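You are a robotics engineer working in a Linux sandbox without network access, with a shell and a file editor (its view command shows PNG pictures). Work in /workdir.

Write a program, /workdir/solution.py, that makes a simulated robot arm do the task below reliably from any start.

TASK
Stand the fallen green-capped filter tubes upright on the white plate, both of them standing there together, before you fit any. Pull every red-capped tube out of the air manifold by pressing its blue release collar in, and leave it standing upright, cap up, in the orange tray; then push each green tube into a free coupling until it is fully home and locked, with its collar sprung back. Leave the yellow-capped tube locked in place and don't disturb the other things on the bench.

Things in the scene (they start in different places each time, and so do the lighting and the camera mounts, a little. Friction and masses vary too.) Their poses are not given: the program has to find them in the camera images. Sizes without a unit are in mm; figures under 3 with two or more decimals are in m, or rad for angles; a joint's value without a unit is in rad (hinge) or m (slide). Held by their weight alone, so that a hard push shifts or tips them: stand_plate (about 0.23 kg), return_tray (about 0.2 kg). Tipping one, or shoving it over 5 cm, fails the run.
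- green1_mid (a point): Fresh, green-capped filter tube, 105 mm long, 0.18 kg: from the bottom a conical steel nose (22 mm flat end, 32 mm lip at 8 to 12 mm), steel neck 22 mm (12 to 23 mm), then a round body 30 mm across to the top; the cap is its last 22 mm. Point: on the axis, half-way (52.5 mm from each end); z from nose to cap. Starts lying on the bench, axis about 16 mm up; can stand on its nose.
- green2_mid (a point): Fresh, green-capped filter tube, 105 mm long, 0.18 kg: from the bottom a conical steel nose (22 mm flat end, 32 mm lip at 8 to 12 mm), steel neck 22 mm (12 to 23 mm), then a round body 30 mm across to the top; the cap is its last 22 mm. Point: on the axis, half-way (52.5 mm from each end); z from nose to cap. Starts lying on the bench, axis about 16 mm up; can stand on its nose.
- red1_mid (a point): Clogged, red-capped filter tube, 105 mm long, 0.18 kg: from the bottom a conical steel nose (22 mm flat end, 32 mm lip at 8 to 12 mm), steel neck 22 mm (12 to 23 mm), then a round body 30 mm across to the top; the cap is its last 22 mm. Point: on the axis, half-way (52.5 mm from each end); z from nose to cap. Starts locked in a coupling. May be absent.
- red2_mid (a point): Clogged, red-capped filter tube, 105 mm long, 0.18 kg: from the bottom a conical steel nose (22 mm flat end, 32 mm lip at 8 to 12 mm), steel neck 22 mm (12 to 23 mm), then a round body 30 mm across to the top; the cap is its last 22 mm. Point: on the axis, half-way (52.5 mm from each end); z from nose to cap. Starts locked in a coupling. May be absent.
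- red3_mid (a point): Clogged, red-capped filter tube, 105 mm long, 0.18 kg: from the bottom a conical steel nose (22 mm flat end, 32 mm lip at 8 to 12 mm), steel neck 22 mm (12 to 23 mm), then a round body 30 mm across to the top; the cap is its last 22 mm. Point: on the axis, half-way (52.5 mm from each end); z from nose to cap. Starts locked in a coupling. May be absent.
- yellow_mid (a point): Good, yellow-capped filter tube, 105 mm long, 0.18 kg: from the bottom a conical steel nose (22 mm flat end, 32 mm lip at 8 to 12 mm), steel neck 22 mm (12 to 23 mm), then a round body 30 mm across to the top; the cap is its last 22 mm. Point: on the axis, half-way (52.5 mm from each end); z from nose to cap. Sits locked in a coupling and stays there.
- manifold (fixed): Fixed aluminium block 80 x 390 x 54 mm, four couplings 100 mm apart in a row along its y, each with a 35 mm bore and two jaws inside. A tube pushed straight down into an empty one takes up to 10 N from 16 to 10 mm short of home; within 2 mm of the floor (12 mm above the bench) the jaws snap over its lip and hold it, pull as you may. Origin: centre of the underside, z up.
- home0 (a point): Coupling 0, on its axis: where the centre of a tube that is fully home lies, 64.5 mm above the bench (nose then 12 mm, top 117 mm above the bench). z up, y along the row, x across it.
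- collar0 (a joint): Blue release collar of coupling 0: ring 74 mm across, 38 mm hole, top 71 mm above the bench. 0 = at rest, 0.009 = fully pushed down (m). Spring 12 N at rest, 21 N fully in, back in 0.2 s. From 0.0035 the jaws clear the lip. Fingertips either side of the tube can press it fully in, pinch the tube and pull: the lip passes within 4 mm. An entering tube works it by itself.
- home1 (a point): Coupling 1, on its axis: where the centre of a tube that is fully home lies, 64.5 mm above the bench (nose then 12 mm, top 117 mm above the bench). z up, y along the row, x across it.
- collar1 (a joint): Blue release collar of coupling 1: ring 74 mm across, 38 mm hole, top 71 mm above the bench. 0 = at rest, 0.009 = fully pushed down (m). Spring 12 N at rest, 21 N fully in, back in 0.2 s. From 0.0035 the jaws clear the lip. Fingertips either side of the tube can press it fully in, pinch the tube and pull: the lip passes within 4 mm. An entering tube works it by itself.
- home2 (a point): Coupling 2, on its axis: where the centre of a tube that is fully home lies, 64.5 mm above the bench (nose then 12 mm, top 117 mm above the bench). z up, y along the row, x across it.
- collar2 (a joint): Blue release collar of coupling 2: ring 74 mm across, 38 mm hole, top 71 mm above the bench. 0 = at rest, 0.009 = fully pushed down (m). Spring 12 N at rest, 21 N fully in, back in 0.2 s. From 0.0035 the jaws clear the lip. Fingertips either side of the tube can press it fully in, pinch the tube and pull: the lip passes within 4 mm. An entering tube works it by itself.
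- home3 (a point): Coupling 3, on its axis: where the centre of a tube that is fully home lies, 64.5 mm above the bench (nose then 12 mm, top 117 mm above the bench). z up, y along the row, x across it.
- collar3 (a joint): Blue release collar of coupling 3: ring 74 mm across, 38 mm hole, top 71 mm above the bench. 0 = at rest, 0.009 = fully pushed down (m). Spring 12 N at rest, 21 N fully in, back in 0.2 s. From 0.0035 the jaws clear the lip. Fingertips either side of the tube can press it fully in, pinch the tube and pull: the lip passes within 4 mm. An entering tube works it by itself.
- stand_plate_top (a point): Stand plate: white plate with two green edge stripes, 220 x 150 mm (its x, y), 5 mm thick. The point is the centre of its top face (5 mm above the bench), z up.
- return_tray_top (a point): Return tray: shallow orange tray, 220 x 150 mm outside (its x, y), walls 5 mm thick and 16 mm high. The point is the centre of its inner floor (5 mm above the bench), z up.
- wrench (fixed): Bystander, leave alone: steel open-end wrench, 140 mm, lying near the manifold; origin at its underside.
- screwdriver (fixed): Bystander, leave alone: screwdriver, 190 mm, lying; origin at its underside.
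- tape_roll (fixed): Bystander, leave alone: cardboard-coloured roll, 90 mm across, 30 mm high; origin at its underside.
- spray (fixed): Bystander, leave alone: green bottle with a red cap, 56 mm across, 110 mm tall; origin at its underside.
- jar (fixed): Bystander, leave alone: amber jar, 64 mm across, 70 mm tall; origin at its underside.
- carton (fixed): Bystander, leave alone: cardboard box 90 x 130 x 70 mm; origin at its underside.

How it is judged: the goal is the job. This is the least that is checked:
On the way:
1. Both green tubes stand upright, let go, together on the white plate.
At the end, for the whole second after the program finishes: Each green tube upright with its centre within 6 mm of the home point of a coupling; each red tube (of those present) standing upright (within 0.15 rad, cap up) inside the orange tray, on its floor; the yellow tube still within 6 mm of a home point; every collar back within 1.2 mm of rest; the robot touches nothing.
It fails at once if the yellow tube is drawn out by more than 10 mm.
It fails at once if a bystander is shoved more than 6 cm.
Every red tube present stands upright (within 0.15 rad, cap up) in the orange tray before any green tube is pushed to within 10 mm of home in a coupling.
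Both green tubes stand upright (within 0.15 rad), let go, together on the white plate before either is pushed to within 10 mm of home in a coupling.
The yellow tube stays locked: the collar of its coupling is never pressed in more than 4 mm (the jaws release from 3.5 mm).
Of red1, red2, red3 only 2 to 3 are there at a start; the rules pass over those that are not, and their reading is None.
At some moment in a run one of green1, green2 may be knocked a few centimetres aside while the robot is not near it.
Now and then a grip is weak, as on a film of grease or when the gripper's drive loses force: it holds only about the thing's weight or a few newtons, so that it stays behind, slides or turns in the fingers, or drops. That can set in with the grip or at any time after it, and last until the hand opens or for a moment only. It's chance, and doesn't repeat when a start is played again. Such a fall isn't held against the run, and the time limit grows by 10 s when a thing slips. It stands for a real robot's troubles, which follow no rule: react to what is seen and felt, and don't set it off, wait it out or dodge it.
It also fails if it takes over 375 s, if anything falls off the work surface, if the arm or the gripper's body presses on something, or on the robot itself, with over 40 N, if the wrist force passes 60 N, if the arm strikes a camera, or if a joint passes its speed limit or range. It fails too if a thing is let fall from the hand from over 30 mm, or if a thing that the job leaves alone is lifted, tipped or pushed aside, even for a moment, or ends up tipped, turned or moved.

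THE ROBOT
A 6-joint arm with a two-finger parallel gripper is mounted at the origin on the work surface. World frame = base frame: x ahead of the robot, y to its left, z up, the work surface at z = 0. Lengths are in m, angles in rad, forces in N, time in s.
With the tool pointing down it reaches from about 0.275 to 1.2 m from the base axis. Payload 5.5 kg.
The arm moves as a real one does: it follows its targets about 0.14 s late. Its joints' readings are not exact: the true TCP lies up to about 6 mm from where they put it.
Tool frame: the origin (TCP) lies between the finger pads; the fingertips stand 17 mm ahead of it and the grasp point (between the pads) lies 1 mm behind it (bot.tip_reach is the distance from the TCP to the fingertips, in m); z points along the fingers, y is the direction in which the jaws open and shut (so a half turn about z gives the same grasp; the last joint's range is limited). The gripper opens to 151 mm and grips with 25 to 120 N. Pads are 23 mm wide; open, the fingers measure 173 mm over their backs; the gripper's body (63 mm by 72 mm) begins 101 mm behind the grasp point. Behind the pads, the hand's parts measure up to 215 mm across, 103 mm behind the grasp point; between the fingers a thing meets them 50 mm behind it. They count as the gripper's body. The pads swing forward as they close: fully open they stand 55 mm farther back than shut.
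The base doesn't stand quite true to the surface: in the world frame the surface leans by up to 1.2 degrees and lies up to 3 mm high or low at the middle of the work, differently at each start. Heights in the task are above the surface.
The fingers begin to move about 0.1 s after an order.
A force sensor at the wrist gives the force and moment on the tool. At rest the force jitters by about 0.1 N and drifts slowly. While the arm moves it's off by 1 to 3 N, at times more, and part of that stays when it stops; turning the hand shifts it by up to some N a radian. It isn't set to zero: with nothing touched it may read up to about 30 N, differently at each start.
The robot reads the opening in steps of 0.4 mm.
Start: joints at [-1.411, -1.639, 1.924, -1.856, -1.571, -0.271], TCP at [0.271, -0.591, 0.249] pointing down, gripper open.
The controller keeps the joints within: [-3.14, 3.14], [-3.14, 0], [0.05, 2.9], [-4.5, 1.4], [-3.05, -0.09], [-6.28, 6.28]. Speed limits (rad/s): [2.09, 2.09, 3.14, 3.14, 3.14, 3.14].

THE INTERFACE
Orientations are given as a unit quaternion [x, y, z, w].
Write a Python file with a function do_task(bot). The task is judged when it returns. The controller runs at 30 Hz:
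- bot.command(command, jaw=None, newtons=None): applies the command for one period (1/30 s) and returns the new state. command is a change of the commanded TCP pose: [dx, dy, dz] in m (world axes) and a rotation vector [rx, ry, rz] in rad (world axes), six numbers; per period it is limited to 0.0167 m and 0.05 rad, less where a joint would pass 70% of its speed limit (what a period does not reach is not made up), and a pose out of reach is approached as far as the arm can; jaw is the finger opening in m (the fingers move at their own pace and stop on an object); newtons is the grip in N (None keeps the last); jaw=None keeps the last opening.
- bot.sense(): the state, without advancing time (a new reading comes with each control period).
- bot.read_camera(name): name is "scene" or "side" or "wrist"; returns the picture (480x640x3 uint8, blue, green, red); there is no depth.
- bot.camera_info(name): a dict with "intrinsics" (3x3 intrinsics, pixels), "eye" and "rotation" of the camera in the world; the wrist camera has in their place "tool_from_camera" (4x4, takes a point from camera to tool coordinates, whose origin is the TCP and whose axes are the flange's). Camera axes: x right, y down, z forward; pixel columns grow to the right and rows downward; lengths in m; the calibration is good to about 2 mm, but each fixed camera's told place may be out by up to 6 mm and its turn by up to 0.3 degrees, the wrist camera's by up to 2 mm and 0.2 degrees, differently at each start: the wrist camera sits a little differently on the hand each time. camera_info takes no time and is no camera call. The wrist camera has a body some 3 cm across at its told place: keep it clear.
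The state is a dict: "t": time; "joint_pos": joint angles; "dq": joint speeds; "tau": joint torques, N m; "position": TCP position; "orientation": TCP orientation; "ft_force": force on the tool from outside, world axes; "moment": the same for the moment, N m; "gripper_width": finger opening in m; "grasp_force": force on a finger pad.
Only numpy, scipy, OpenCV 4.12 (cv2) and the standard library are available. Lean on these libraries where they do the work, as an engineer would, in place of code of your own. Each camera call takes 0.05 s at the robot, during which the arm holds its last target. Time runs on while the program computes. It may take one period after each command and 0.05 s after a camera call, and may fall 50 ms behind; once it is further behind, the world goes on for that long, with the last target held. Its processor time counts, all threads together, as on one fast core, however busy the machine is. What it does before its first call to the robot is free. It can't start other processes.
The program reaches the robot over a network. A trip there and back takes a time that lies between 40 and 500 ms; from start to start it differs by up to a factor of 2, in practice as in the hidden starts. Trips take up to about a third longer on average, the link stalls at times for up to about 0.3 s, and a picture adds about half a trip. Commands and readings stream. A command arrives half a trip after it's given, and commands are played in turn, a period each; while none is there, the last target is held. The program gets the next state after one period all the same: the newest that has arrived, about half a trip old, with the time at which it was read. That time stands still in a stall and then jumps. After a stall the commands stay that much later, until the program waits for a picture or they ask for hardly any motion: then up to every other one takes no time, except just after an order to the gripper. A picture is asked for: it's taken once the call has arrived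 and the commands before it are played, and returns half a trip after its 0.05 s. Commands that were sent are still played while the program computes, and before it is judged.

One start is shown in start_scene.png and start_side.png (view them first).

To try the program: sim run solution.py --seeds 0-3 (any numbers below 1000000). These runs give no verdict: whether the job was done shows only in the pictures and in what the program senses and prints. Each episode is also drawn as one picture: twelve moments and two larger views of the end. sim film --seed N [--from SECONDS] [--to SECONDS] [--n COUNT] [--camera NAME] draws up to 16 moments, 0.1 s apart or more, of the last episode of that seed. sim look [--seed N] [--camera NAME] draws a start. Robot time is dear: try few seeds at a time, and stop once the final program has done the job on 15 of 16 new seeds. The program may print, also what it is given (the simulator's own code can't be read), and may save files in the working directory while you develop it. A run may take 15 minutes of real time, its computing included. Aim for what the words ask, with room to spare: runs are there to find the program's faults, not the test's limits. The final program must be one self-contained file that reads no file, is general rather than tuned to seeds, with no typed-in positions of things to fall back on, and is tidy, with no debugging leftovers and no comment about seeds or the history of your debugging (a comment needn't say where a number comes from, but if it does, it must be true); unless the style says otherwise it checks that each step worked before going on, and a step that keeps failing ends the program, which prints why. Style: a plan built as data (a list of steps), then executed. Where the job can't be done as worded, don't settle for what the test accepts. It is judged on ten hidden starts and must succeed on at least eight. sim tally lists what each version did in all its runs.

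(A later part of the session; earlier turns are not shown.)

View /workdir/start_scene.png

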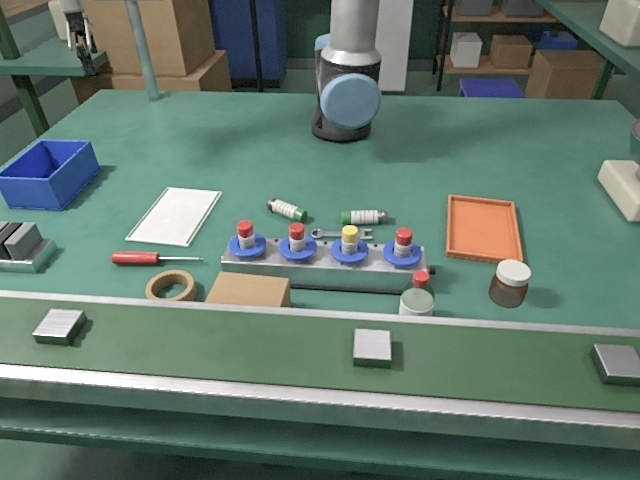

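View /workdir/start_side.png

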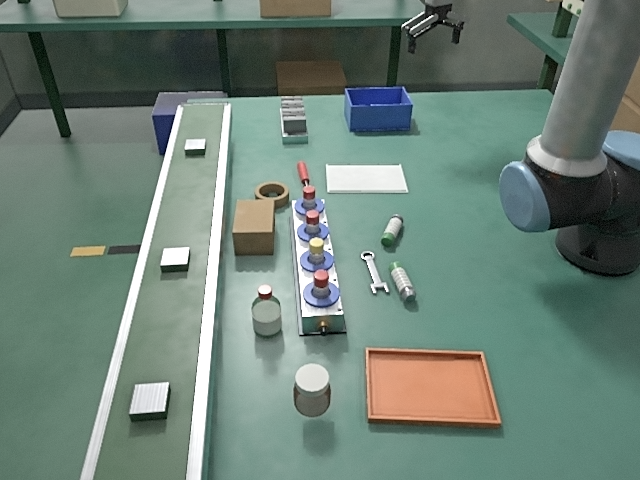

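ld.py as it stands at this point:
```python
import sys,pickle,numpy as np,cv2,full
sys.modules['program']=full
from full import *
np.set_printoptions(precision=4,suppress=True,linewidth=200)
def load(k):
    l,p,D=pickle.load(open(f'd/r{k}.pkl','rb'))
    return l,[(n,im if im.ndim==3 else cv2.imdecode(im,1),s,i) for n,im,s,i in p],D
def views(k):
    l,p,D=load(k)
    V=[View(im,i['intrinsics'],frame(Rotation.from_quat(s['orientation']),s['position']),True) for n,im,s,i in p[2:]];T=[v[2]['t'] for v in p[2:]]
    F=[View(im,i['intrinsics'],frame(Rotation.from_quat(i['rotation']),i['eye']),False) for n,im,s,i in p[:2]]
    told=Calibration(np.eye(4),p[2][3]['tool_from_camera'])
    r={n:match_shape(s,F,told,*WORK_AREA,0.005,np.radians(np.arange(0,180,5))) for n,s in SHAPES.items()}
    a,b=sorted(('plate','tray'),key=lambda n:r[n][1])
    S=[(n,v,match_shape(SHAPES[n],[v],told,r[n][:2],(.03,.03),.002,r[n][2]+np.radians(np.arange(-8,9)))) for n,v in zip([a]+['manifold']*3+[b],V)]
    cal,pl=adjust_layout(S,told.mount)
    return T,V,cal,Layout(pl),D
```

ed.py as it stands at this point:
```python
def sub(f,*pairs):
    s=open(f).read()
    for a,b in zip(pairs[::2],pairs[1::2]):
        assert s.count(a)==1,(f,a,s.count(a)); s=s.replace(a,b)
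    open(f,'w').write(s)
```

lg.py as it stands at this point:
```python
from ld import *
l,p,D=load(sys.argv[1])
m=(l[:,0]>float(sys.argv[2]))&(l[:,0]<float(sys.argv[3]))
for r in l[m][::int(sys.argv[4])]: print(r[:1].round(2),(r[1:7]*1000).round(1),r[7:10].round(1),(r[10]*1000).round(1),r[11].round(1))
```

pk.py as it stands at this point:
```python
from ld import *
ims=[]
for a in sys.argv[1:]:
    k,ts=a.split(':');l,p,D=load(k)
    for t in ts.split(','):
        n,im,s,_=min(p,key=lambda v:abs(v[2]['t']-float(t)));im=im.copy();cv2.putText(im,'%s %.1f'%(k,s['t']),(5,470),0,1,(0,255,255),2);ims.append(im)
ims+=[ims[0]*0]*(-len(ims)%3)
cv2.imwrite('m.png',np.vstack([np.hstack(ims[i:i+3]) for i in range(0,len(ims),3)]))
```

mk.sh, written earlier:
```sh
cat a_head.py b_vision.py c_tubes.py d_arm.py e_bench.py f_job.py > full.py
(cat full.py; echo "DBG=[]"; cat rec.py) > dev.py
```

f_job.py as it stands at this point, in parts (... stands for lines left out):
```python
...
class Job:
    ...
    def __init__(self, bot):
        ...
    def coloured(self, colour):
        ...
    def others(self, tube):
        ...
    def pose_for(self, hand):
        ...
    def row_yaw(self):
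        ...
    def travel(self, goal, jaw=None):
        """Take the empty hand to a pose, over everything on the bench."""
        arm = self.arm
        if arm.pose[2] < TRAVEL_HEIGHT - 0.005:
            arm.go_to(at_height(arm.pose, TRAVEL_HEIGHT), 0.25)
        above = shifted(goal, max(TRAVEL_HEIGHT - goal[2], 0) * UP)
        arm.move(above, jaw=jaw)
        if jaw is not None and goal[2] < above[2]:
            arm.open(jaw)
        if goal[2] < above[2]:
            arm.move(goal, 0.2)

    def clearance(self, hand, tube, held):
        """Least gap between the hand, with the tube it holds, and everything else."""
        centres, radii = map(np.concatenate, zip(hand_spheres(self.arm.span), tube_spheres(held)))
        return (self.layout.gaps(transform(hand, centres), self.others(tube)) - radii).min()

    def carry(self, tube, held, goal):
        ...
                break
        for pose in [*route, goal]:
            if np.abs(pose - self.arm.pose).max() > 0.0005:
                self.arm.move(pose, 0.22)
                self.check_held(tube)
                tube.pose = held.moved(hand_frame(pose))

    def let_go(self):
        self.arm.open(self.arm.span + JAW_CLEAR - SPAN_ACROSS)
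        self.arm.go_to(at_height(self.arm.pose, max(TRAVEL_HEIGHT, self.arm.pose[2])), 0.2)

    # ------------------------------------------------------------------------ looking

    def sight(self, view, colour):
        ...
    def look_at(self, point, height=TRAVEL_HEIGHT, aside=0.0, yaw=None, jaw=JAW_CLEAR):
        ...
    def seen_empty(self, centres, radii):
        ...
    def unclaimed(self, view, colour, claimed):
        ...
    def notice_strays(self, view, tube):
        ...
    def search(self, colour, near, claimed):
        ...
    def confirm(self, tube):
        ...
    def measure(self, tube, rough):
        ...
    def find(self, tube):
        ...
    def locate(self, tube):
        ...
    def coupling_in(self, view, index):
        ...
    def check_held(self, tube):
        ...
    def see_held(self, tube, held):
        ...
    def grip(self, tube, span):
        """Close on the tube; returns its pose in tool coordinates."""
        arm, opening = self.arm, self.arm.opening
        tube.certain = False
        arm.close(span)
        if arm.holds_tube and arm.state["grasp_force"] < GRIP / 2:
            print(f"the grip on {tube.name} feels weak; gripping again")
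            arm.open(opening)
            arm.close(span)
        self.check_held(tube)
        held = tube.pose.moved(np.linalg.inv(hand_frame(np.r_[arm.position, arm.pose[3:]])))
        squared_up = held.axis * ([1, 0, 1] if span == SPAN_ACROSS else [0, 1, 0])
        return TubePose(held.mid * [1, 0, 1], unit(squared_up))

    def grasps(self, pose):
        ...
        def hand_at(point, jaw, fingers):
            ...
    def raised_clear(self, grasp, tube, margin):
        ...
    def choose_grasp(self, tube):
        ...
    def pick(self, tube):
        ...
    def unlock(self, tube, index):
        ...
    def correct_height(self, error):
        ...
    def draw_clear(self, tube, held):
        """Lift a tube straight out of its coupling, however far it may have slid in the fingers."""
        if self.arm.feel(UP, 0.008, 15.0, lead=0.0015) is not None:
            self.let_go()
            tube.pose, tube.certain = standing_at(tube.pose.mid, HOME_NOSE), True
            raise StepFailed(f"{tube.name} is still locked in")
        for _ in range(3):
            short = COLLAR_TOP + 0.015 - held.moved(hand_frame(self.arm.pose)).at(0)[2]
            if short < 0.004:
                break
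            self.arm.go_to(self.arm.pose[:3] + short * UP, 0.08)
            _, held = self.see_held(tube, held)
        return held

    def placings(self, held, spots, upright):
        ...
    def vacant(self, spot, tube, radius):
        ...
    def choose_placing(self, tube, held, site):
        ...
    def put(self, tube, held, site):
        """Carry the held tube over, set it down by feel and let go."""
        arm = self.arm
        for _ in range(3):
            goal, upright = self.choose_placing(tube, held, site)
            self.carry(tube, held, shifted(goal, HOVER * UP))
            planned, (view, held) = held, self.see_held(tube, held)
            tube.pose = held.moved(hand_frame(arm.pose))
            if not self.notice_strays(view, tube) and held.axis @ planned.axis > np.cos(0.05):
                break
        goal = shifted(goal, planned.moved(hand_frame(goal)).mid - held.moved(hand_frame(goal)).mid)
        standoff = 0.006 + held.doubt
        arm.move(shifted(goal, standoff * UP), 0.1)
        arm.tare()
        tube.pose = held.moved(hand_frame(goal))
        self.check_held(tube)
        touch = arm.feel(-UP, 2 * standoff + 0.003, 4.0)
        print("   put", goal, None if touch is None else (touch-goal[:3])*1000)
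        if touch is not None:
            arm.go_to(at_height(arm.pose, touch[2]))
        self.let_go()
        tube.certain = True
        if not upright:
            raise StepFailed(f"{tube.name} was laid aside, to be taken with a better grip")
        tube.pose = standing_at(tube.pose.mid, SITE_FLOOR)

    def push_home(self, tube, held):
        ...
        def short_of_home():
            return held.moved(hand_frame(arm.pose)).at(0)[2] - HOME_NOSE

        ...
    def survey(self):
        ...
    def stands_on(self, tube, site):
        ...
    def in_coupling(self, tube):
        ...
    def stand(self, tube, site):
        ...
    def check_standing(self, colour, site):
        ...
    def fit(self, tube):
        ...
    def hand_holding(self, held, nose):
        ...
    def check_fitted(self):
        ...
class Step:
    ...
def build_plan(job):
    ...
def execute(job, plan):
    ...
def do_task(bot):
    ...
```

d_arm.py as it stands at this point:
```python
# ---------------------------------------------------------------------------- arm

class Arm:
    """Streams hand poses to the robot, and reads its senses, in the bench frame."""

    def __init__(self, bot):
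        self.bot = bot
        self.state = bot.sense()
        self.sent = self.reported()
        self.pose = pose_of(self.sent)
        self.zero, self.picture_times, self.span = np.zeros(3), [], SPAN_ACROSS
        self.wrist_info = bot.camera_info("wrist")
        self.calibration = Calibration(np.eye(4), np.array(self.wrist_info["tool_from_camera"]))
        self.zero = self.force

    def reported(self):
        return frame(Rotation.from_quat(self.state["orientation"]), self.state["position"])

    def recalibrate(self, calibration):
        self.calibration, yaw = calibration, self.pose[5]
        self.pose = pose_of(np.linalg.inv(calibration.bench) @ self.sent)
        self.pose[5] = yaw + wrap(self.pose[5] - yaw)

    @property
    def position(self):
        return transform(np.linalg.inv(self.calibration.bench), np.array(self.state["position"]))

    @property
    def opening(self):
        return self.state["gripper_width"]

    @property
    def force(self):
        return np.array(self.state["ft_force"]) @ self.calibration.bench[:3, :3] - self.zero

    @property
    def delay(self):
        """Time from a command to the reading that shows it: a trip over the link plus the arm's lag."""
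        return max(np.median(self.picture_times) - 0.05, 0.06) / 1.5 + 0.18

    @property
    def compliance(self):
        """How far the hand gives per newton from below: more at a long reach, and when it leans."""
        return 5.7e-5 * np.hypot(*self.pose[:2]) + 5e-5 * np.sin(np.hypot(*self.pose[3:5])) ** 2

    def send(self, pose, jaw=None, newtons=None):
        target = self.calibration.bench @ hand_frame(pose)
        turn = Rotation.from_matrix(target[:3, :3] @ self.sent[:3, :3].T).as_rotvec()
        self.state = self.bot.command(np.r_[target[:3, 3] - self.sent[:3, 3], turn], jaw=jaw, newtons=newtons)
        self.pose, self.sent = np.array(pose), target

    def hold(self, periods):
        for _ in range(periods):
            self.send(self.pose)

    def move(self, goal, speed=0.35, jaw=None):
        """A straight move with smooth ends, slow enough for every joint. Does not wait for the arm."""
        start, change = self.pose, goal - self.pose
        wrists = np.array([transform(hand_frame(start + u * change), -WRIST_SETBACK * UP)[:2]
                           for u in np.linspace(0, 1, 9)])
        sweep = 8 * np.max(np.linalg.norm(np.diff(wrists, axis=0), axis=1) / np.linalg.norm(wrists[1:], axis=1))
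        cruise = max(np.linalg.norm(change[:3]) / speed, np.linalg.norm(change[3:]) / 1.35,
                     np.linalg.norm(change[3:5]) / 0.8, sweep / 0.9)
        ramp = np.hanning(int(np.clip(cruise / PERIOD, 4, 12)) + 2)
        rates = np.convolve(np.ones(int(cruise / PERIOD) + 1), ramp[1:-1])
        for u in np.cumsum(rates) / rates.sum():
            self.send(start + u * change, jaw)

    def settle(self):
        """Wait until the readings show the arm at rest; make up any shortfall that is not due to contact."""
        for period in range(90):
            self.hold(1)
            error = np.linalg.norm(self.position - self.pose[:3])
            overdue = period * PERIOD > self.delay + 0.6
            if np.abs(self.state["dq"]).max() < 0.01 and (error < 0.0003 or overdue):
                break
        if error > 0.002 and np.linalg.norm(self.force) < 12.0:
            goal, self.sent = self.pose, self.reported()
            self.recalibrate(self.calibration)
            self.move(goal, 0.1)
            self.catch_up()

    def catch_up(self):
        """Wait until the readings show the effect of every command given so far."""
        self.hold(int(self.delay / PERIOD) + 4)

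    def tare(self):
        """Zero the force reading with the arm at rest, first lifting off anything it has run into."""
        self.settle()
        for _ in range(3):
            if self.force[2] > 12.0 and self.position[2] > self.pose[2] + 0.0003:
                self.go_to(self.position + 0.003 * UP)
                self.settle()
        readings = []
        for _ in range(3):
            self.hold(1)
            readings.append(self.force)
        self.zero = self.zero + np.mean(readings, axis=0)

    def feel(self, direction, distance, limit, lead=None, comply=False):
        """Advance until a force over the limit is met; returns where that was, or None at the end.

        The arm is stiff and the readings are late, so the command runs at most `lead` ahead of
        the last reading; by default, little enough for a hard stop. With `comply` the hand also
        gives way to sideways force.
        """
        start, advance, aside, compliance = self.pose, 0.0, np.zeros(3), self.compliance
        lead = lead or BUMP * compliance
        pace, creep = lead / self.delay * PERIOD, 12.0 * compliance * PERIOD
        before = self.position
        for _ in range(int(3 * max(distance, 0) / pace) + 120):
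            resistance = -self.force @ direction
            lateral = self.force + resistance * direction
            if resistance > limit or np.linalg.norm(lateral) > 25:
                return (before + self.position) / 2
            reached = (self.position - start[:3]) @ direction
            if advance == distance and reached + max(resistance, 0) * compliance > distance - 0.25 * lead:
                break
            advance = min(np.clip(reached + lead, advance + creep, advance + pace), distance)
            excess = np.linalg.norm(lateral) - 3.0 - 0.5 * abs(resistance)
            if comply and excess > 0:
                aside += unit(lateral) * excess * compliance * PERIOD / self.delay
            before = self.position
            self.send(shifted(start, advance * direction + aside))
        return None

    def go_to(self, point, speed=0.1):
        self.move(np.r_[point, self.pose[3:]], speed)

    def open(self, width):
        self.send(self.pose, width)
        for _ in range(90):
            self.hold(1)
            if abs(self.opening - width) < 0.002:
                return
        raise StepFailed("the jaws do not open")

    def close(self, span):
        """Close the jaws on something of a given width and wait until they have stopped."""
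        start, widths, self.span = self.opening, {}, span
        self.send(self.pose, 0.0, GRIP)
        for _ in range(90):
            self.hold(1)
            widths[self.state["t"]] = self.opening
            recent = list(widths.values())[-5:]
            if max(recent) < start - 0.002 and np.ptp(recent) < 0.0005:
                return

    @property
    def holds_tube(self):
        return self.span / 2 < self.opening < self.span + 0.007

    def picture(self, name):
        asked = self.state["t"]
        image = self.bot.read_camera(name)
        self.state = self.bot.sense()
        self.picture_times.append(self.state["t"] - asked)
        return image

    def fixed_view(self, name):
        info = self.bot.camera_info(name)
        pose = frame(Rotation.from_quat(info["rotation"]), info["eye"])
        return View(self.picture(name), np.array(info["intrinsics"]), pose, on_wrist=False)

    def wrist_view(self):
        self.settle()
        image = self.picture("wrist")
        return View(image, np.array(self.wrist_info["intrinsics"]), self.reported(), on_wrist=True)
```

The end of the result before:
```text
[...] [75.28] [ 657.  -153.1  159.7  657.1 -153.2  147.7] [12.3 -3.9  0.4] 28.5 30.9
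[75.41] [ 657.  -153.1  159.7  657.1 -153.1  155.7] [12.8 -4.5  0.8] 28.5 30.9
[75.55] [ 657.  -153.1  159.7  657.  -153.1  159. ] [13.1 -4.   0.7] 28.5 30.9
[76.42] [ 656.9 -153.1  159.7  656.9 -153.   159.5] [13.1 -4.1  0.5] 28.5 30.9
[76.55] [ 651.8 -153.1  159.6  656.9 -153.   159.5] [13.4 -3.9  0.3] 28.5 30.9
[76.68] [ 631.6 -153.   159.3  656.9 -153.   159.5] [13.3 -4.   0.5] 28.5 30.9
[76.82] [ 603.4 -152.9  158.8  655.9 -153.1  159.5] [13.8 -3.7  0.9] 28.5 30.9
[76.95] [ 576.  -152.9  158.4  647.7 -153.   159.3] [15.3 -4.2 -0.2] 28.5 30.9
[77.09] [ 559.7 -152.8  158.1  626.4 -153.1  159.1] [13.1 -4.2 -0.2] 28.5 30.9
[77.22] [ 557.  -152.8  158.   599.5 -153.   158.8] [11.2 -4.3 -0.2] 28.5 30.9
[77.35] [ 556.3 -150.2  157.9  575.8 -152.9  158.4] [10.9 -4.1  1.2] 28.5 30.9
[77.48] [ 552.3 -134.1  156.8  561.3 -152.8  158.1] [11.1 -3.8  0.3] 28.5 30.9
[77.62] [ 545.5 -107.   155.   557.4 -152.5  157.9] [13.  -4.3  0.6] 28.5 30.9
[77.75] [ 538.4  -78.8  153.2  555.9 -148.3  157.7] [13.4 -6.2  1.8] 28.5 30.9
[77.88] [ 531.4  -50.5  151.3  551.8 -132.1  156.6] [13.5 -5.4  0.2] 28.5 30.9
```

```bash
cd /workdir && cat > q8.py <<'E'
from ld import *
import glob
for f in sorted(glob.glob('d/r[0-9]*.pkl')):
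    l=pickle.load(open(f,'rb'))[0]
    m=(l[:,12]==0)&(l[:,10]>.025)&(l[:,10]<.033)
    w=m&(l[:,11]<20)
    o=[];i=0
    while i<len(l):
        if w[i]:
            j=i
            while j<len(l) and w[j]: j+=1
            if j-i>2:o.append('t%.1f d%.1f z%.0f w%.1f g%.0f fz%.0f'%(l[i,0],l[j-1,0]-l[i,0],l[i,6]*1e3,l[(i+j)//2,10]*1e3,l[(i+j)//2,11],l[(i+j)//2,9]-l[0,9]))
            i=j
        i+=1
    print(f,o)
E
python3 q8.py
```

```text
d/r0265.pkl []
d/r0402.pkl ['t76.5 d0.5 z22 w29.6 g5 fz-1']
d/r2853.pkl []
d/r3838.pkl []
d/r4420.pkl []
d/r4423.pkl ['t72.0 d0.3 z86 w30.0 g12 fz17', 't95.9 d2.9 z84 w30.0 g9 fz14']
d/r4508.pkl ['t23.6 d0.5 z26 w29.3 g14 fz0']
d/r4881.pkl []
d/r5275.pkl ['t114.4 d0.9 z91 w29.3 g12 fz-1']
d/r6215.pkl []
d/r7309.pkl ['t62.4 d0.6 z15 w29.6 g4 fz-0']
d/r8308.pkl []
d/r9512.pkl ['t68.4 d0.6 z86 w29.6 g19 fz17']
```

```bash
cd /workdir && cat > e1.py <<'E'
from ed import sub
sub('f_job.py','''        if self.arm.feel(UP, 0.008, 15.0, lead=0.0015) is not None:
            self.let_go()
            tube.pose, tube.certain = standing_at(tube.pose.mid, HOME_NOSE), True
            raise StepFailed(f"{tube.name} is still locked in")
        for _ in range(3):
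            short = COLLAR_TOP + 0.015 - held.moved(hand_frame(self.arm.pose)).at(0)[2]
            if short < 0.004:
                break
            self.arm.go_to(self.arm.pose[:3] + short * UP, 0.08)
            _, held = self.see_held(tube, held)
''','''        arm = self.arm
        # A tube that slips on the way through the jaws locks again, so it must be seen to have come along.
        free = arm.feel(UP, 0.008, 15.0, lead=0.0015) is None and arm.feel(UP, 0.010, 15.0, lead=0.0025) is None
        if free:
            _, held = self.see_held(tube, held)
        if not free or arm.grip_is_weak or self.nose_height(held) - held.doubt < HOME_NOSE + 0.008:
            self.let_go()
            tube.pose, tube.certain = standing_at(tube.pose.mid, HOME_NOSE), not free
            raise StepFailed(f"{tube.name} has stayed in its coupling")
        for _ in range(3):
            short = COLLAR_TOP + 0.015 - self.nose_height(held)
            if short < 0.004:
                break
            arm.go_to(arm.pose[:3] + short * UP, 0.08)
            _, held = self.see_held(tube, held)
''','''        if arm.holds_tube and arm.state["grasp_force"] < GRIP / 2:''','''        if arm.holds_tube and arm.grip_is_weak:''',
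'''            return held.moved(hand_frame(arm.pose)).at(0)[2] - HOME_NOSE
''','''            return self.nose_height(held) - HOME_NOSE
''','''    def let_go(self):''','''    def nose_height(self, held):
        return held.moved(hand_frame(self.arm.pose)).at(0)[2]

    def let_go(self):''')
sub('d_arm.py','''    def picture(self, name):''','''    @property
    def grip_is_weak(self):
        return self.state["grasp_force"] < GRIP / 2

    def picture(self, name):''')
E
python3 e1.py; sh mk.sh 7; sim run dev.py --seeds 20-23 2>&1 | cut -c1-200 | grep -v "   put\|   cal\|touched"
```

```text
seed 20: ran (211.52 s, 5.57 s of it while the program computed)
  peaks (forces smoothed over 0.04 s; joint_speed as a share of its limit): {'wrist_N': 42.3, 'joint_speed': 0.52}
  printed:
    KEY 4423
     16.3 s  done: survey the bench
       hover TubePose(mid=array([0.4657, 0.1095, 0.0155]), axis=array([-0.2634, -0.9647,  0.    ]), score=np.float64(1.7314963340759277), doubt=0.0) [-1.9708 -2.402   0.    ] 1.83 0.05 [ 0.465   0.107
       held 1.13 | slid  -1.6 +0.00 | turned  -2.9 +0.10
     39.6 s  done: stand green tube 1 on the plate
       hover TubePose(mid=array([ 0.4828, -0.1247,  0.0155]), axis=array([-0.1955,  0.9807,  0.    ]), score=np.float64(1.7935311317443847), doubt=0.0) [0.4563 2.0642 0.    ] 1.83 0.05 [ 0.4823 -0.122
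       held 1.15 | slid   0.2 +0.00 | turned   6.8 +0.03
     63.0 s  done: stand green tube 2 on the plate
     63.0 s  done: check the plate
       collar -0.4120560125246281 None [-9.8949  3.485  19.1085]
       held 1.18 | slid   1.7 +0.00 | turned  -0.6 +0.02
       held 1.20 | slid   1.5 +0.00 | turned  -0.3 +0.01
       held 1.09 | slid   1.1 +0.00 | turned   0.4 +0.02
     91.4 s  done: move red tube 1 to the tray
       collar -0.02221880872370352 None [-10.0906   2.2937  18.7564]
       held 1.20 | slid   0.7 +0.00 | turned  -0.2 +0.00
       held 1.26 | slid   0.5 +0.00 | turned   0.3 +0.00
       held 1.08 | slid   1.2 +0.00 | turned   0.2 +0.00
    119.1 s  done: move red tube 2 to the tray
       collar 0.2640288508749533 None [-10.4406   1.1114  18.6425]
       held 1.18 | slid   1.2 +0.00 | turned   0.8 +0.01
       held 1.19 | slid   0.7 +0.00 | turned   0.2 +0.00
       held 1.04 | slid   0.7 +0.00 | turned   0.4 +0.00
    145.7 s  done: move red tube 3 to the tray
    147.5 s  done: check the tray
    152.6 s  done: check the plate
       held 1.17 | slid   2.8 +0.02 | turned   0.7 +0.02
       coupling [ 0.347 -0.497  0.   ]
       pushed -1.8084426482799751 [ 0.6602 -0.1556  0.0978] [-4.7147  4.15   21.1569]
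    176.2 s  done: fit green tube 1
       held 1.11 | slid   1.0 +0.01 | turned   1.0 +0.03
       coupling [ 0.0168 -0.2095  0.    ]
       pushed -1.7516621501155702 [ 0.6602 -0.0553  0.0979] [-5.1618  2.0978 21.0906]
    200.5 s  done: fit green tube 2
    205.4 s  done: check the manifold
    209.3 s  done: check the tray
    the job is done
seed 21: ran (251.97 s, 7.53 s of it while the program computed)
  peaks (forces smoothed over 0.04 s; joint_speed as a share of its limit): {'wrist_N': 35.65, 'joint_speed': 0.53}
  printed:
    KEY 4881
     15.6 s  done: survey the bench
       hover TubePose(mid=array([0.4826, 0.1034, 0.0155]), axis=array([-0.2306, -0.9731,  0.    ]), score=np.float64(1.6967506051063537), doubt=0.0) [-1.8174 -1.7198  0.    ] 1.83 0.05 [ 0.482   0.101
       held 1.26 | slid  -1.1 +0.01 | turned   4.9 +0.09
     36.9 s  done: stand green tube 1 on the plate
       hover TubePose(mid=array([ 0.4648, -0.1249,  0.0155]), axis=array([0.1181, 0.993 , 0.    ]), score=np.float64(1.7494869709014893), doubt=0.0) [0.883  1.4378 0.    ] 1.74 0.05 [ 0.4651 -0.1224  
       held 0.98 | slid   0.9 +0.00 | turned  -1.1 +0.03
     59.7 s  done: stand green tube 2 on the plate
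     61.3 s  done: check the plate
       collar -0.43743816041205696 None [-9.676   3.6174 19.1012]
       held 0.94 | slid   2.9 +0.01 | turned   1.5 +0.06
       held 1.03 | slid   2.4 +0.01 | turned   0.7 +0.03
       held 0.82 | slid   2.2 +0.01 | turned   1.0 +0.04
     87.2 s  done: move red tube 1 to the tray
       collar 0.12109423872479208 None [-10.4317   1.9444  19.0248]
       held 1.11 | slid   3.3 +0.02 | turned   0.7 +0.04
       held 1.14 | slid   2.8 +0.02 | turned   0.5 +0.02
       held 0.95 | slid   2.8 +0.02 | turned   0.9 +0.03
    113.3 s  done: move red tube 2 to the tray
       collar 0.1449999340364938 None [-10.8928   1.1236  19.1056]
       held 0.97 | slid   2.6 +0.01 | turned   1.6 +0.05
       held 1.07 | slid   2.5 +0.01 | turned   0.3 +0.01
       held 0.86 | slid   2.8 +0.02 | turned   0.9 +0.03
    138.3 s  done: move red tube 3 to the tray
    140.1 s  done: check the tray
       hover TubePose(mid=array([ 0.4928, -0.3977,  0.0205]), axis=array([ 0.9144, -0.4047,  0.    ]), score=np.float64(1.6525721311569215), doubt=0.0) [ 0.1133 -0.4756  0.    ] 1.48 0.039 [ 0.4762 -0
       held 1.13 | slid   0.8 +0.01 | turned  -9.0 +0.12
    173.2 s  check the plate: green tube 2 was laid aside, to be taken with a better grip
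       hover TubePose(mid=array([0.4665, 0.0258, 0.0155]), axis=array([ 0.1021,  0.9948, -0.    ]), score=np.float64(1.7151286482810975), doubt=0.0) [0.281  0.9173 0.    ] 1.76 0.05 [ 0.4668  0.0283  
       held 0.98 | slid   0.9 +0.00 | turned  -0.8 +0.02
    194.7 s  check the plate: green tube 2 had to be stood up again
    196.3 s  done: check the plate
       held 1.16 | slid   4.1 +0.02 | turned   0.9 +0.02
       coupling [ 0.2322 -0.5664  0.    ]
       pushed -2.3113517330141975 [ 0.6575 -0.1463  0.0973] [-4.6358  3.2719 21.2001]
    217.6 s  done: fit green tube 1
       held 1.10 | slid   1.9 +0.02 | turned   1.1 +0.03
       coupling [-0.1546 -0.1994  0.    ]
       pushed -3.1479225341174595 [ 0.6679 -0.0465  0.0966] [-4.5274  1.9553 21.095 ]
    241.4 s  done: fit green tube 2
    246.1 s  done: check the manifold
    249.7 s  done: check the tray
    the job is done
seed 22: ran (228.28 s, 5.86 s of it while the program computed)
  peaks (forces smoothed over 0.04 s; joint_speed as a share of its limit): {'wrist_N': 50.3, 'joint_speed': 0.47}
  printed:
    KEY 4797
     17.2 s  done: survey the bench
       hover TubePose(mid=array([ 0.4653, -0.1057,  0.0155]), axis=array([0.4079, 0.913 , 0.    ]), score=np.float64(1.8032733082771302), doubt=0.0) [0.7549 0.6189 0.    ] 1.81 0.05 [ 0.4664 -0.1035  
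       held 1.18 | slid   0.8 +0.01 | turned   5.1 -0.02
     40.2 s  done: stand green tube 1 on the plate
       hover TubePose(mid=array([0.4859, 0.115 , 0.0155]), axis=array([-0.4672, -0.8841,  0.    ]), score=np.float64(1.7955094933509828), doubt=0.0) [-1.7627 -1.0929  0.    ] 1.84 0.05 [ 0.4847  0.112
       held 1.18 | slid   0.1 +0.00 | turned   4.1 -0.02
     64.0 s  done: stand green tube 2 on the plate
     65.8 s  done: check the plate
       collar 0.8451637259505734 None [-9.6599  4.0784 18.8373]
       held 1.08 | slid   2.9 +0.02 | turned   0.6 +0.02
       held 1.14 | slid   2.8 +0.02 | turned   0.3 +0.01
       held 0.98 | slid   1.4 +0.01 | turned   0.9 +0.01
     95.9 s  done: move red tube 1 to the tray
       collar 0.14360599703246157 None [-10.246    2.73    18.9531]
       held 1.07 | slid   3.9 +0.02 | turned   1.2 +0.04
       held 1.17 | slid   3.1 +0.02 | turned   0.5 +0.01
       held 0.91 | slid  -3.8 +0.09 | turned   0.6 +0.02
    123.7 s  done: move red tube 2 to the tray
       collar 0.4023240157710606 None [-10.5131   1.5513  18.8077]
       held 1.06 | slid   1.7 +0.01 | turned   0.6 +0.01
       held 1.19 | slid   1.8 +0.01 | turned   0.2 +0.00
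       held 1.04 | slid   2.7 +0.02 | turned   0.5 +0.01
    154.2 s  done: move red tube 3 to the tray
    156.2 s  done: check the tray
    161.5 s  done: check the plate
       held 1.11 | slid   3.0 +0.06 | turned   0.4 +0.01
       coupling [-0.3274 -0.0172  0.    ]
       pushed -3.1950420797614876 [0.6607 0.0291 0.0964] [-5.5772  1.5727 21.1199]
    187.7 s  done: fit green tube 1
       held 1.22 | slid   2.4 +0.05 | turned   0.7 +0.03
       coupling [-0.1708 -0.3717  0.    ]
       pushed -3.6280785392061485 [ 0.6639 -0.0713  0.096 ] [-5.123   3.3505 21.1714]
    215.7 s  done: fit green tube 2
    221.2 s  done: check the manifold
    226.0 s  done: check the tray
    the job is done
seed 23: ran (261.41 s, 7.34 s of it while the program computed)
  peaks (forces smoothed over 0.04 s; joint_speed as a share of its limit): {'wrist_N': 36.35, 'joint_speed': 0.49}
  printed:
    KEY 0254
     14.6 s  done: survey the bench
       hover TubePose(mid=array([0.4801, 0.1216, 0.0155]), axis=array([-0.0649, -0.9979,  0.    ]), score=np.float64(1.7431957364082336), doubt=0.0) [-1.5567 -3.5899  0.    ] 1.83 0.05 [ 0.4799  0.119
       held 1.14 | slid  -0.8 +0.01 | turned   5.6 +0.03
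     35.2 s  done: stand green tube 1 on the plate
       hover TubePose(mid=array([ 0.4637, -0.108 ,  0.0155]), axis=array([0.2646, 0.9644, 0.    ]), score=np.float64(1.7229506969451904), doubt=0.0) [1.4232 2.7406 0.    ] 1.85 0.05 [ 0.4644 -0.1056  
       held 1.30 | slid  -0.4 +0.00 | turned   0.7 +0.00
     59.1 s  done: stand green tube 2 on the plate
       hover TubePose(mid=array([0.4206, 0.2756, 0.0155]), axis=array([-0.6159, -0.7878,  0.    ]), score=np.float64(1.71579407453537), doubt=0.0) [-0.9497 -0.0199  0.    ] 1.73 0.05 [ 0.419   0.2737 
       held 1.57 | slid   1.8 +0.00 | turned  -2.5 +0.09
     89.4 s  check the plate: green tube 1 was laid aside, to be taken with a better grip
       hover TubePose(mid=array([0.4594, 0.0296, 0.0155]), axis=array([-0.0877, -0.9961,  0.    ]), score=np.float64(1.770793628692627), doubt=0.0) [-1.6629 -2.8579  0.    ] 1.82 0.05 [ 0.4592  0.0271
    100.8 s  check the plate: green tube 1 is not in the hand
       hover TubePose(mid=array([0.4593, 0.0255, 0.0155]), axis=array([-0.085 , -0.9964,  0.    ]), score=np.float64(1.7753952264785766), doubt=0.0) [-2.063  -3.4611  0.    ] 1.81 0.05 [ 0.4591  0.023
       held 1.15 | slid  -1.1 +0.01 | turned   5.5 +0.02
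    125.7 s  check the plate: green tube 1 had to be stood up again
    127.2 s  done: check the plate
       collar -1.3378851164951717 None [-9.7844  3.8123 18.6281]
       held 0.89 | slid   0.4 +0.00 | turned   0.6 +0.01
       held 0.96 | slid   0.1 +0.00 | turned   0.4 +0.00
       held 0.70 | slid  12.4 +0.16 | turned   1.6 +0.04
    red tube 1 has shifted in the fingers
    150.9 s  done: move red tube 1 to the tray
       collar 0.5191757166304184 None [-10.3019   1.0861  18.7388]
       held 1.00 | slid   0.6 +0.00 | turned   0.1 +0.00
       held 1.08 | slid  -0.3 +0.00 | turned   0.1 +0.00
       held 0.77 | slid  13.4 +0.09 | turned   1.0 +0.04
    179.4 s  done: move red tube 2 to the tray
       collar 0.31023726507721505 None [-10.3521  -0.4674  18.7445]
       held 1.02 | slid   0.2 -0.00 | turned   0.3 +0.00
       held 1.11 | slid  -0.0 +0.00 | turned   0.0 +0.00
       held 0.96 | slid   0.8 +0.00 | turned  -0.1 +0.00
    205.0 s  done: move red tube 3 to the tray
    207.4 s  done: check the tray
    212.0 s  done: check the plate
       held 1.00 | slid   2.3 +0.06 | turned  -0.2 +0.02
       coupling [-0.9592  0.5878  0.    ]
       pushed -1.075506602722081 [0.6847 0.1559 0.0986] [-5.882   0.9688 21.0223]
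    230.7 s  done: fit green tube 1
       held 1.03 | slid   2.4 +0.05 | turned  -0.4 +0.01
       coupling [-0.4056 -0.0004  0.    ]
       pushed -1.8556841786088845 [0.675  0.0558 0.0978] [-5.8902  2.5987 21.2007]
    251.4 s  done: fit green tube 2
    255.5 s  done: check the manifold
    259.1 s  done: check the tray
    the job is done
seed 20 drawn, picture: /workdir/pics/film_28_20.png
seed 21 drawn, picture: /workdir/pics/film_28_21.png
seed 22 drawn, picture: /workdir/pics/film_28_22.png
seed 23 drawn, picture: /workdir/pics/film_28_23.png
4 run
```

```bash
cd /workdir && cat > q9.py <<'E'
from ld import *
for k in sys.argv[1:]:
    l=pickle.load(open(f'd/r{k}.pkl','rb'))[0]
    f=np.linalg.norm(l[:,7:10]-np.median(l[:,7:10],axis=0),axis=1);o=[]
    for _ in range(5):
        i=f.argmax();o.append('t%.1f %.0fN z%.0f w%.0f'%(l[i,0],f[i],l[i,6]*1e3,l[i,10]*1e3));f[abs(l[:,0]-l[i,0])<4]=0
    print(k,o)
E
python3 q9.py 4797 4423 0254 4881 2853
```

View /workdir/pics/film_28_23.png

```text
4797 ['t51.8 52N z17 w50', 't26.9 34N z20 w50', 't132.1 30N z81 w29', 't74.5 26N z82 w29', 't104.3 25N z81 w29']
4423 ['t26.7 45N z15 w50', 't50.4 36N z20 w50', 't126.8 26N z83 w29', 't36.0 24N z69 w28', 't99.5 24N z84 w29']
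0254 ['t23.9 39N z18 w50', 't146.2 35N z82 w29', 't98.0 31N z19 w50', 't113.5 30N z19 w50', 't47.7 28N z22 w50']
4881 ['t47.3 37N z25 w50', 't24.9 36N z21 w50', 't181.4 34N z24 w50', 't191.0 29N z72 w28', 't56.1 28N z72 w28']
2853 ['t91.2 37N z16 w50', 't42.3 33N z17 w50', 't109.5 23N z81 w29', 't131.8 22N z84 w29', 't50.6 22N z59 w28']
```

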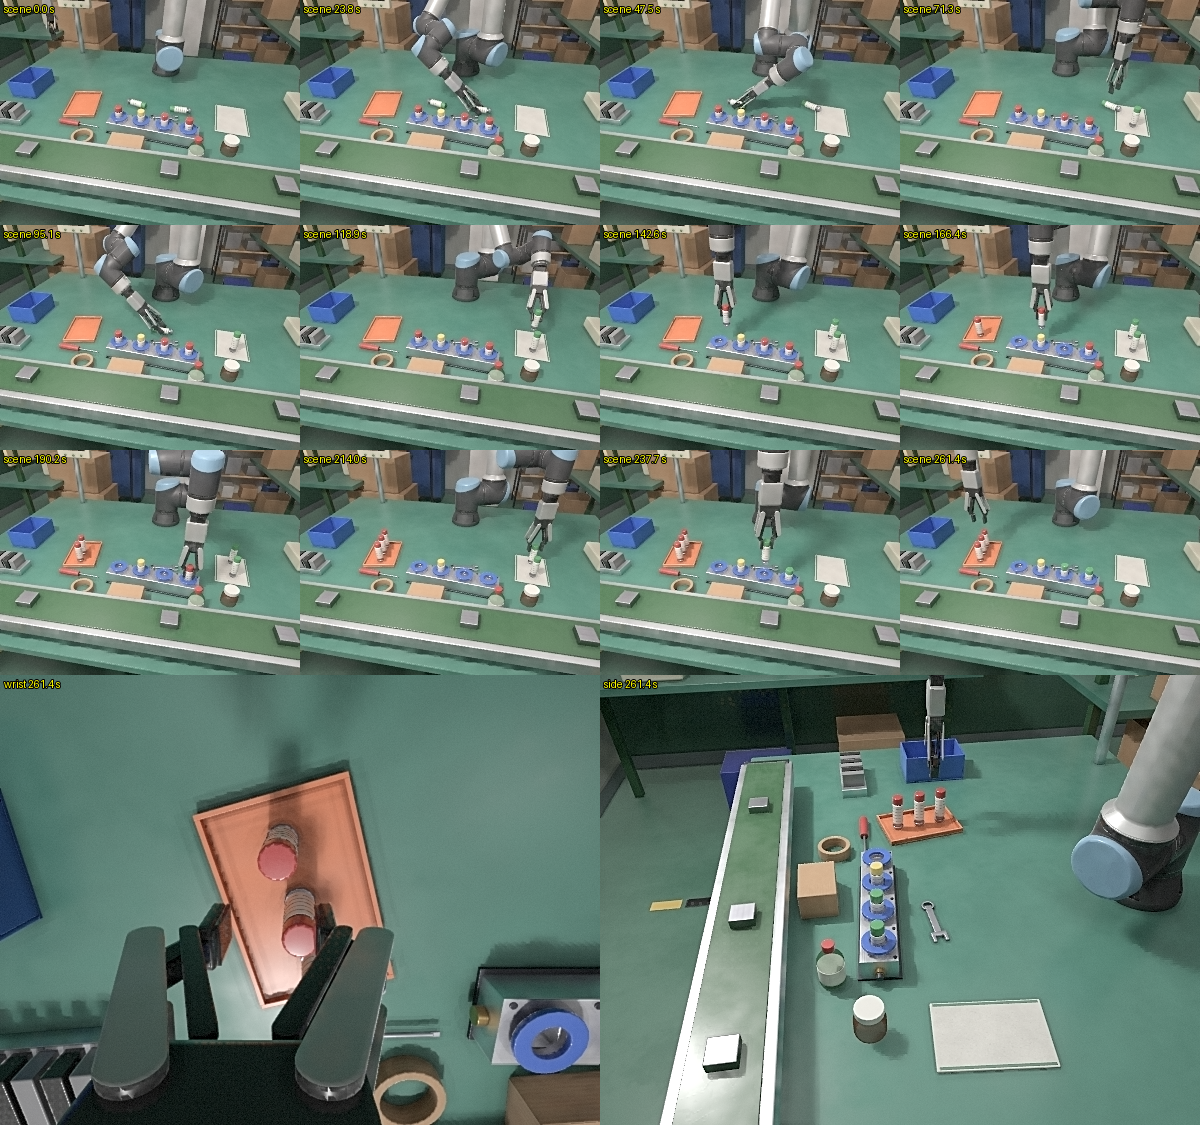

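```bash
cd /workdir && python3 lg.py 4797 49.2 53 2; python3 lg.py 4423 25 27.5 2; python3 pk.py 0254:143.7,172,197
```

```text
[49.22] [482.9 111.7  23.4 482.9 111.7  24.4] [ -3.8 -11.4 -18.7] 50.1 0.0
[49.29] [482.9 111.7  23.1 482.9 111.7  24.4] [ -3.8 -11.2 -18.9] 50.1 0.0
[49.35] [482.9 111.7  22.9 482.9 111.7  24.3] [ -3.9 -11.  -19. ] 50.1 0.0
[49.42] [482.9 111.7  22.7 482.9 111.7  24.2] [ -4.1 -11.  -19.1] 50.1 0.0
[49.49] [482.9 111.7  22.5 482.9 111.7  24. ] [ -3.9 -10.9 -19. ] 50.1 0.0
[49.55] [482.9 111.7  22.2 482.9 111.7  23.8] [ -3.9 -11.  -19. ] 50.1 0.0
[49.62] [482.9 111.7  22.  482.9 111.7  23.5] [ -3.7 -11.  -18.8] 50.1 0.0
[49.68] [482.9 111.7  21.8 482.9 111.7  23.3] [ -3.7 -10.9 -18.8] 50.1 0.0
[49.76] [482.9 111.7  21.5 482.9 111.7  23.1] [ -3.8 -11.2 -18.9] 50.1 0.0
[49.82] [482.9 111.7  21.3 482.9 111.7  22.9] [ -3.7 -11.3 -18.9] 50.1 0.0
[49.88] [482.9 111.7  21.1 482.9 111.7  22.6] [ -4.  -10.9 -18.7] 50.1 0.0
[49.95] [482.9 111.7  20.9 482.9 111.7  22.4] [ -3.7 -11.  -18.6] 50.1 0.0
[50.02] [482.9 111.7  20.6 482.9 111.7  22.1] [ -3.6 -11.1 -18.9] 50.1 0.0
[50.08] [482.9 111.7  20.4 482.9 111.7  21.9] [ -3.4 -11.1 -18.9] 50.1 0.0
[50.14] [482.9 111.7  20.2 482.9 111.7  21.7] [ -3.6 -10.8 -19. ] 50.1 0.0
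[50.22] [482.9 111.7  20.  482.9 111.7  21.5] [ -3.7 -11.  -18.9] 50.1 0.0
[50.29] [482.9 111.7  19.7 482.9 111.7  21.2] [ -3.7 -10.9 -18.9] 50.1 0.0
[50.34] [482.9 111.7  19.5 482.9 111.7  21.1] [ -3.8 -11.  -18.8] 50.1 0.0
[50.42] [482.9 111.7  19.3 482.9 111.7  20.8] [ -3.9 -11.  -18.8] 50.1 0.0
[50.48] [482.9 111.7  19.  482.9 111.7  20.6] [ -3.8 -11.  -18.9] 50.1 0.0
[50.55] [482.9 111.7  18.8 482.9 111.7  20.3] [ -3.4 -11.1 -19.2] 50.1 0.0
[50.62] [482.9 111.7  18.6 482.9 111.7  20.1] [ -3.6 -11.  -18.7] 50.1 0.0
[50.68] [482.9 111.7  18.4 482.9 111.7  19.9] [ -3.8 -11.2 -18.9] 50.1 0.0
[50.75] [482.9 111.7  18.2 482.9 111.7  19.7] [ -3.8 -11.  -18.8] 50.1 0.0
[50.82] [482.9 111.7  17.9 482.9 111.7  19.4] [ -3.5 -10.9 -18.9] 50.1 0.0
[50.88] [482.9 111.7  17.7 482.9 111.7  19.2] [ -3.9 -11.  -19. ] 50.1 0.0
[50.95] [482.9 111.7  17.5 482.9 111.7  19. ] [ -3.9 -11.1 -18.9] 50.1 0.0
[51.02] [482.9 111.7  17.2 482.9 111.7  18.8] [ -3.8 -11.4 -18.9] 50.1 0.0
[51.08] [482.9 111.7  17.  482.9 111.7  18.6] [ -3.6 -11.2 -18.9] 50.1 0.0
[51.16] [482.9 111.7  16.8 482.9 111.7  18.3] [ -3.5 -11.1 -18.9] 50.1 0.0
[51.22] [482.9 111.7  16.6 482.9 111.7  18.1] [ -3.6 -11.1 -18.8] 50.1 0.0
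[51.28] [482.9 111.7  16.3 482.9 111.7  17.9] [ -3.6 -11.3 -18.3] 50.1 0.3
[51.34] [482.9 111.6  16.1 482.9 111.7  17.7] [ -3.8 -11.3 -17.5] 50.1 0.8
[51.4] [482.9 111.6  15.9 483.  111.7  17.5] [ -5.  -11.3 -15. ] 50.1 2.0
[51.49] [482.8 111.5  16.2 483.1 111.6  17.3] [ -8.5 -12.2  -7.7] 50.1 5.5
[51.56] [482.4 110.5  19.3 483.1 111.6  17.2] [-11.8 -13.1  -1.9] 50.1 8.5
[51.62] [482.1 110.   20.9 483.2 111.6  17.1] [-15.3 -14.    4.2] 50.1 11.5
[51.68] [482.1 110.   20.9 483.3 111.6  17. ] [-20.1 -15.2  11.9] 50.1 15.3
[51.75] [482.1 110.   20.9 483.3 111.6  16.9] [-25.  -16.5  20. ] 50.1 19.3
[51.82] [482.1 110.   20.9 483.4 111.6  16.8] [-29.3 -17.4  26.3] 50.1 22.6
[51.88] [482.1 110.   20.9 483.3 111.5  17. ] [-18.5 -11.8   8.8] 50.1 13.9
[51.95] [482.1 110.   20.9 482.6 111.1  18. ] [ -3.9 -11.  -19.1] 50.1 0.0
[52.02] [482.1 110.   20.9 482.3 110.5  19.5] [ -3.9 -11.1 -18.7] 50.1 0.0
[52.08] [482.1 110.   20.9 482.3 110.2  20.4] [ -3.8 -11.3 -19. ] 50.1 0.0
[52.14] [482.1 110.   20.9 482.2 110.   20.7] [ -3.7 -11.  -18.8] 50.1 0.0
[52.22] [482.1 110.   20.9 482.1 110.   20.9] [ -3.8 -11.  -19.1] 49.4 0.0
[52.27] [482.1 110.   20.9 482.1 110.   20.9] [ -3.6 -11.  -18.9] 42.5 0.0
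[52.35] [482.1 110.   20.9 482.1 110.   20.9] [ -6.4 -13.2 -11.5] 29.3 11.5
[52.42] [482.1 110.   20.9 482.2 110.   21. ] [ -7.  -11.8 -13.5] 28.2 29.5
[52.48] [482.1 110.   20.9 482.2 110.   21. ] [ -7.1 -12.1 -13.5] 28.2 29.5
[52.54] [482.1 110.   21.  482.2 110.   21. ] [ -6.9 -12.1 -13.4] 28.2 29.5
[52.62] [482.1 110.   22.1 482.2 110.   21. ] [ -7.  -12.  -13.5] 28.2 29.5
[52.68] [482.1 110.1  26.  482.2 110.   21. ] [ -7.  -11.9 -13.5] 28.2 29.5
[52.75] [482.2 110.1  34.2 482.2 110.   21. ] [ -7.  -12.  -13.6] 28.2 29.5
[52.81] [482.2 110.2  46.1 482.2 110.   21. ] [ -7.  -12.  -13.3] 28.2 29.5
[52.89] [482.2 110.4  59.9 482.2 110.   21. ] [ -6.9 -11.9 -13.4] 28.2 29.5
[52.94] [482.3 110.5  74.  482.2 110.   21.1] [ -5.9 -11.8 -15.4] 28.2 29.6
[25.01] [462.7 104.7  19.1 462.7 104.7  20.6] [11.2 -5.2  1.1] 50.1 0.0
[25.08] [462.7 104.7  18.8 462.7 104.7  20.3] [11.1 -4.8  1.2] 50.1 0.0
[25.13] [462.7 104.7  18.6 462.7 104.7  20.1] [11.1 -4.9  1.2] 50.1 0.0
[25.21] [462.7 104.7  18.3 462.7 104.7  19.8] [11.1 -5.   1.1] 50.1 0.0
[25.28] [462.7 104.7  18.1 462.7 104.7  19.6] [11.3 -5.1  1.3] 50.1 0.0
[25.32] [462.7 104.7  17.8 462.7 104.7  19.4] [11.5 -4.8  0.9] 50.1 0.0
[25.4] [462.7 104.7  17.6 462.7 104.7  19.1] [11.2 -4.8  1.3] 50.1 0.0
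[25.48] [462.7 104.7  17.3 462.7 104.7  18.8] [11.2 -5.1  1.4] 50.1 0.0
[25.52] [462.7 104.6  17.1 462.7 104.7  18.6] [11.2 -4.7  1.3] 50.1 0.0
[25.61] [462.7 104.6  16.8 462.7 104.7  18.3] [11.2 -5.   1.1] 50.1 0.0
[25.68] [462.7 104.6  16.6 462.7 104.7  18. ] [11.1 -4.9  1. ] 50.1 0.0
[25.74] [462.7 104.6  16.4 462.7 104.7  17.8] [11.2 -4.7  1.2] 50.1 0.0
[25.79] [462.7 104.6  16.1 462.7 104.7  17.7] [11.1 -4.9  1.4] 50.1 0.0
[25.88] [462.7 104.6  15.9 462.7 104.7  17.3] [11.1 -4.9  1. ] 50.1 0.0
[25.94] [462.8 104.6  15.6 462.7 104.6  17.1] [11.3 -4.8  1.4] 50.1 0.0
[26.01] [462.8 104.6  15.4 462.7 104.6  16.8] [11.5 -5.   1.3] 50.1 0.0
[26.06] [462.8 104.6  15.1 462.7 104.6  16.7] [11.3 -4.9  1.2] 50.1 0.0
[26.15] [462.8 104.6  14.9 462.7 104.6  16.3] [11.2 -5.   1.1] 50.1 0.0
[26.2] [462.8 104.6  14.6 462.7 104.6  16.1] [10.8 -4.8  1.4] 50.1 0.2
[26.27] [462.8 104.6  14.4 462.8 104.6  15.9] [10.9 -5.   3. ] 50.1 0.8
[26.34] [462.8 104.6  14.1 462.8 104.6  15.7] [ 9.7 -5.5  6.6] 50.1 2.8
[26.41] [462.6 104.   15.7 462.9 104.6  15.5] [ 7.4 -6.2 12.8] 50.1 5.7
[26.48] [462.3 103.   18.8 463.  104.6  15.4] [ 3.8 -7.2 20.3] 50.1 9.6
[26.53] [462.3 102.8  19.2 463.  104.6  15.3] [ 1.1 -7.9 26.4] 50.1 12.5
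[26.61] [462.3 102.8  19.2 463.1 104.6  15.1] [-3.6 -9.6 35.6] 50.1 17.3
[26.68] [462.3 102.8  19.2 463.1 104.6  15. ] [ -6.7 -10.1  42.1] 50.1 20.4
[26.74] [462.3 102.8  19.2 462.9 104.4  15.4] [ 6.4 -3.1 15.1] 50.1 7.3
[26.82] [462.3 102.8  19.2 462.5 103.7  16.9] [11.3 -5.5  1.1] 50.1 0.0
[26.88] [462.3 102.8  19.2 462.4 103.2  18.1] [11.3 -4.9  1.7] 50.1 0.0
[26.93] [462.3 102.8  19.2 462.4 103.   18.7] [11.3 -4.9  1.4] 50.1 0.0
[27.01] [462.3 102.8  19.2 462.3 102.9  19. ] [11.2 -4.8  1.2] 50.1 0.0
[27.08] [462.3 102.8  19.2 462.3 102.8  19.1] [11.4 -4.7  1.1] 47.6 0.0
[27.14] [462.3 102.8  19.2 462.3 102.8  19.1] [11.3 -4.9  0.9] 37.0 0.0
[27.2] [462.3 102.8  19.2 462.3 102.8  19.2] [ 6.  -8.4 14.2] 28.2 30.3
[27.28] [462.3 102.8  19.2 462.3 102.9  19.2] [ 8.2 -5.5  7.3] 28.2 29.5
[27.34] [462.3 102.8  19.2 462.3 102.9  19.2] [ 8.4 -5.4  7.1] 28.2 29.5
[27.41] [462.3 102.9  19.5 462.3 102.8  19.2] [ 9.6 -5.1  4.8] 28.2 29.9
[27.48] [462.2 102.9  21.9 462.3 102.8  19.2] [ 9.9 -5.   4.7] 28.2 29.9
```

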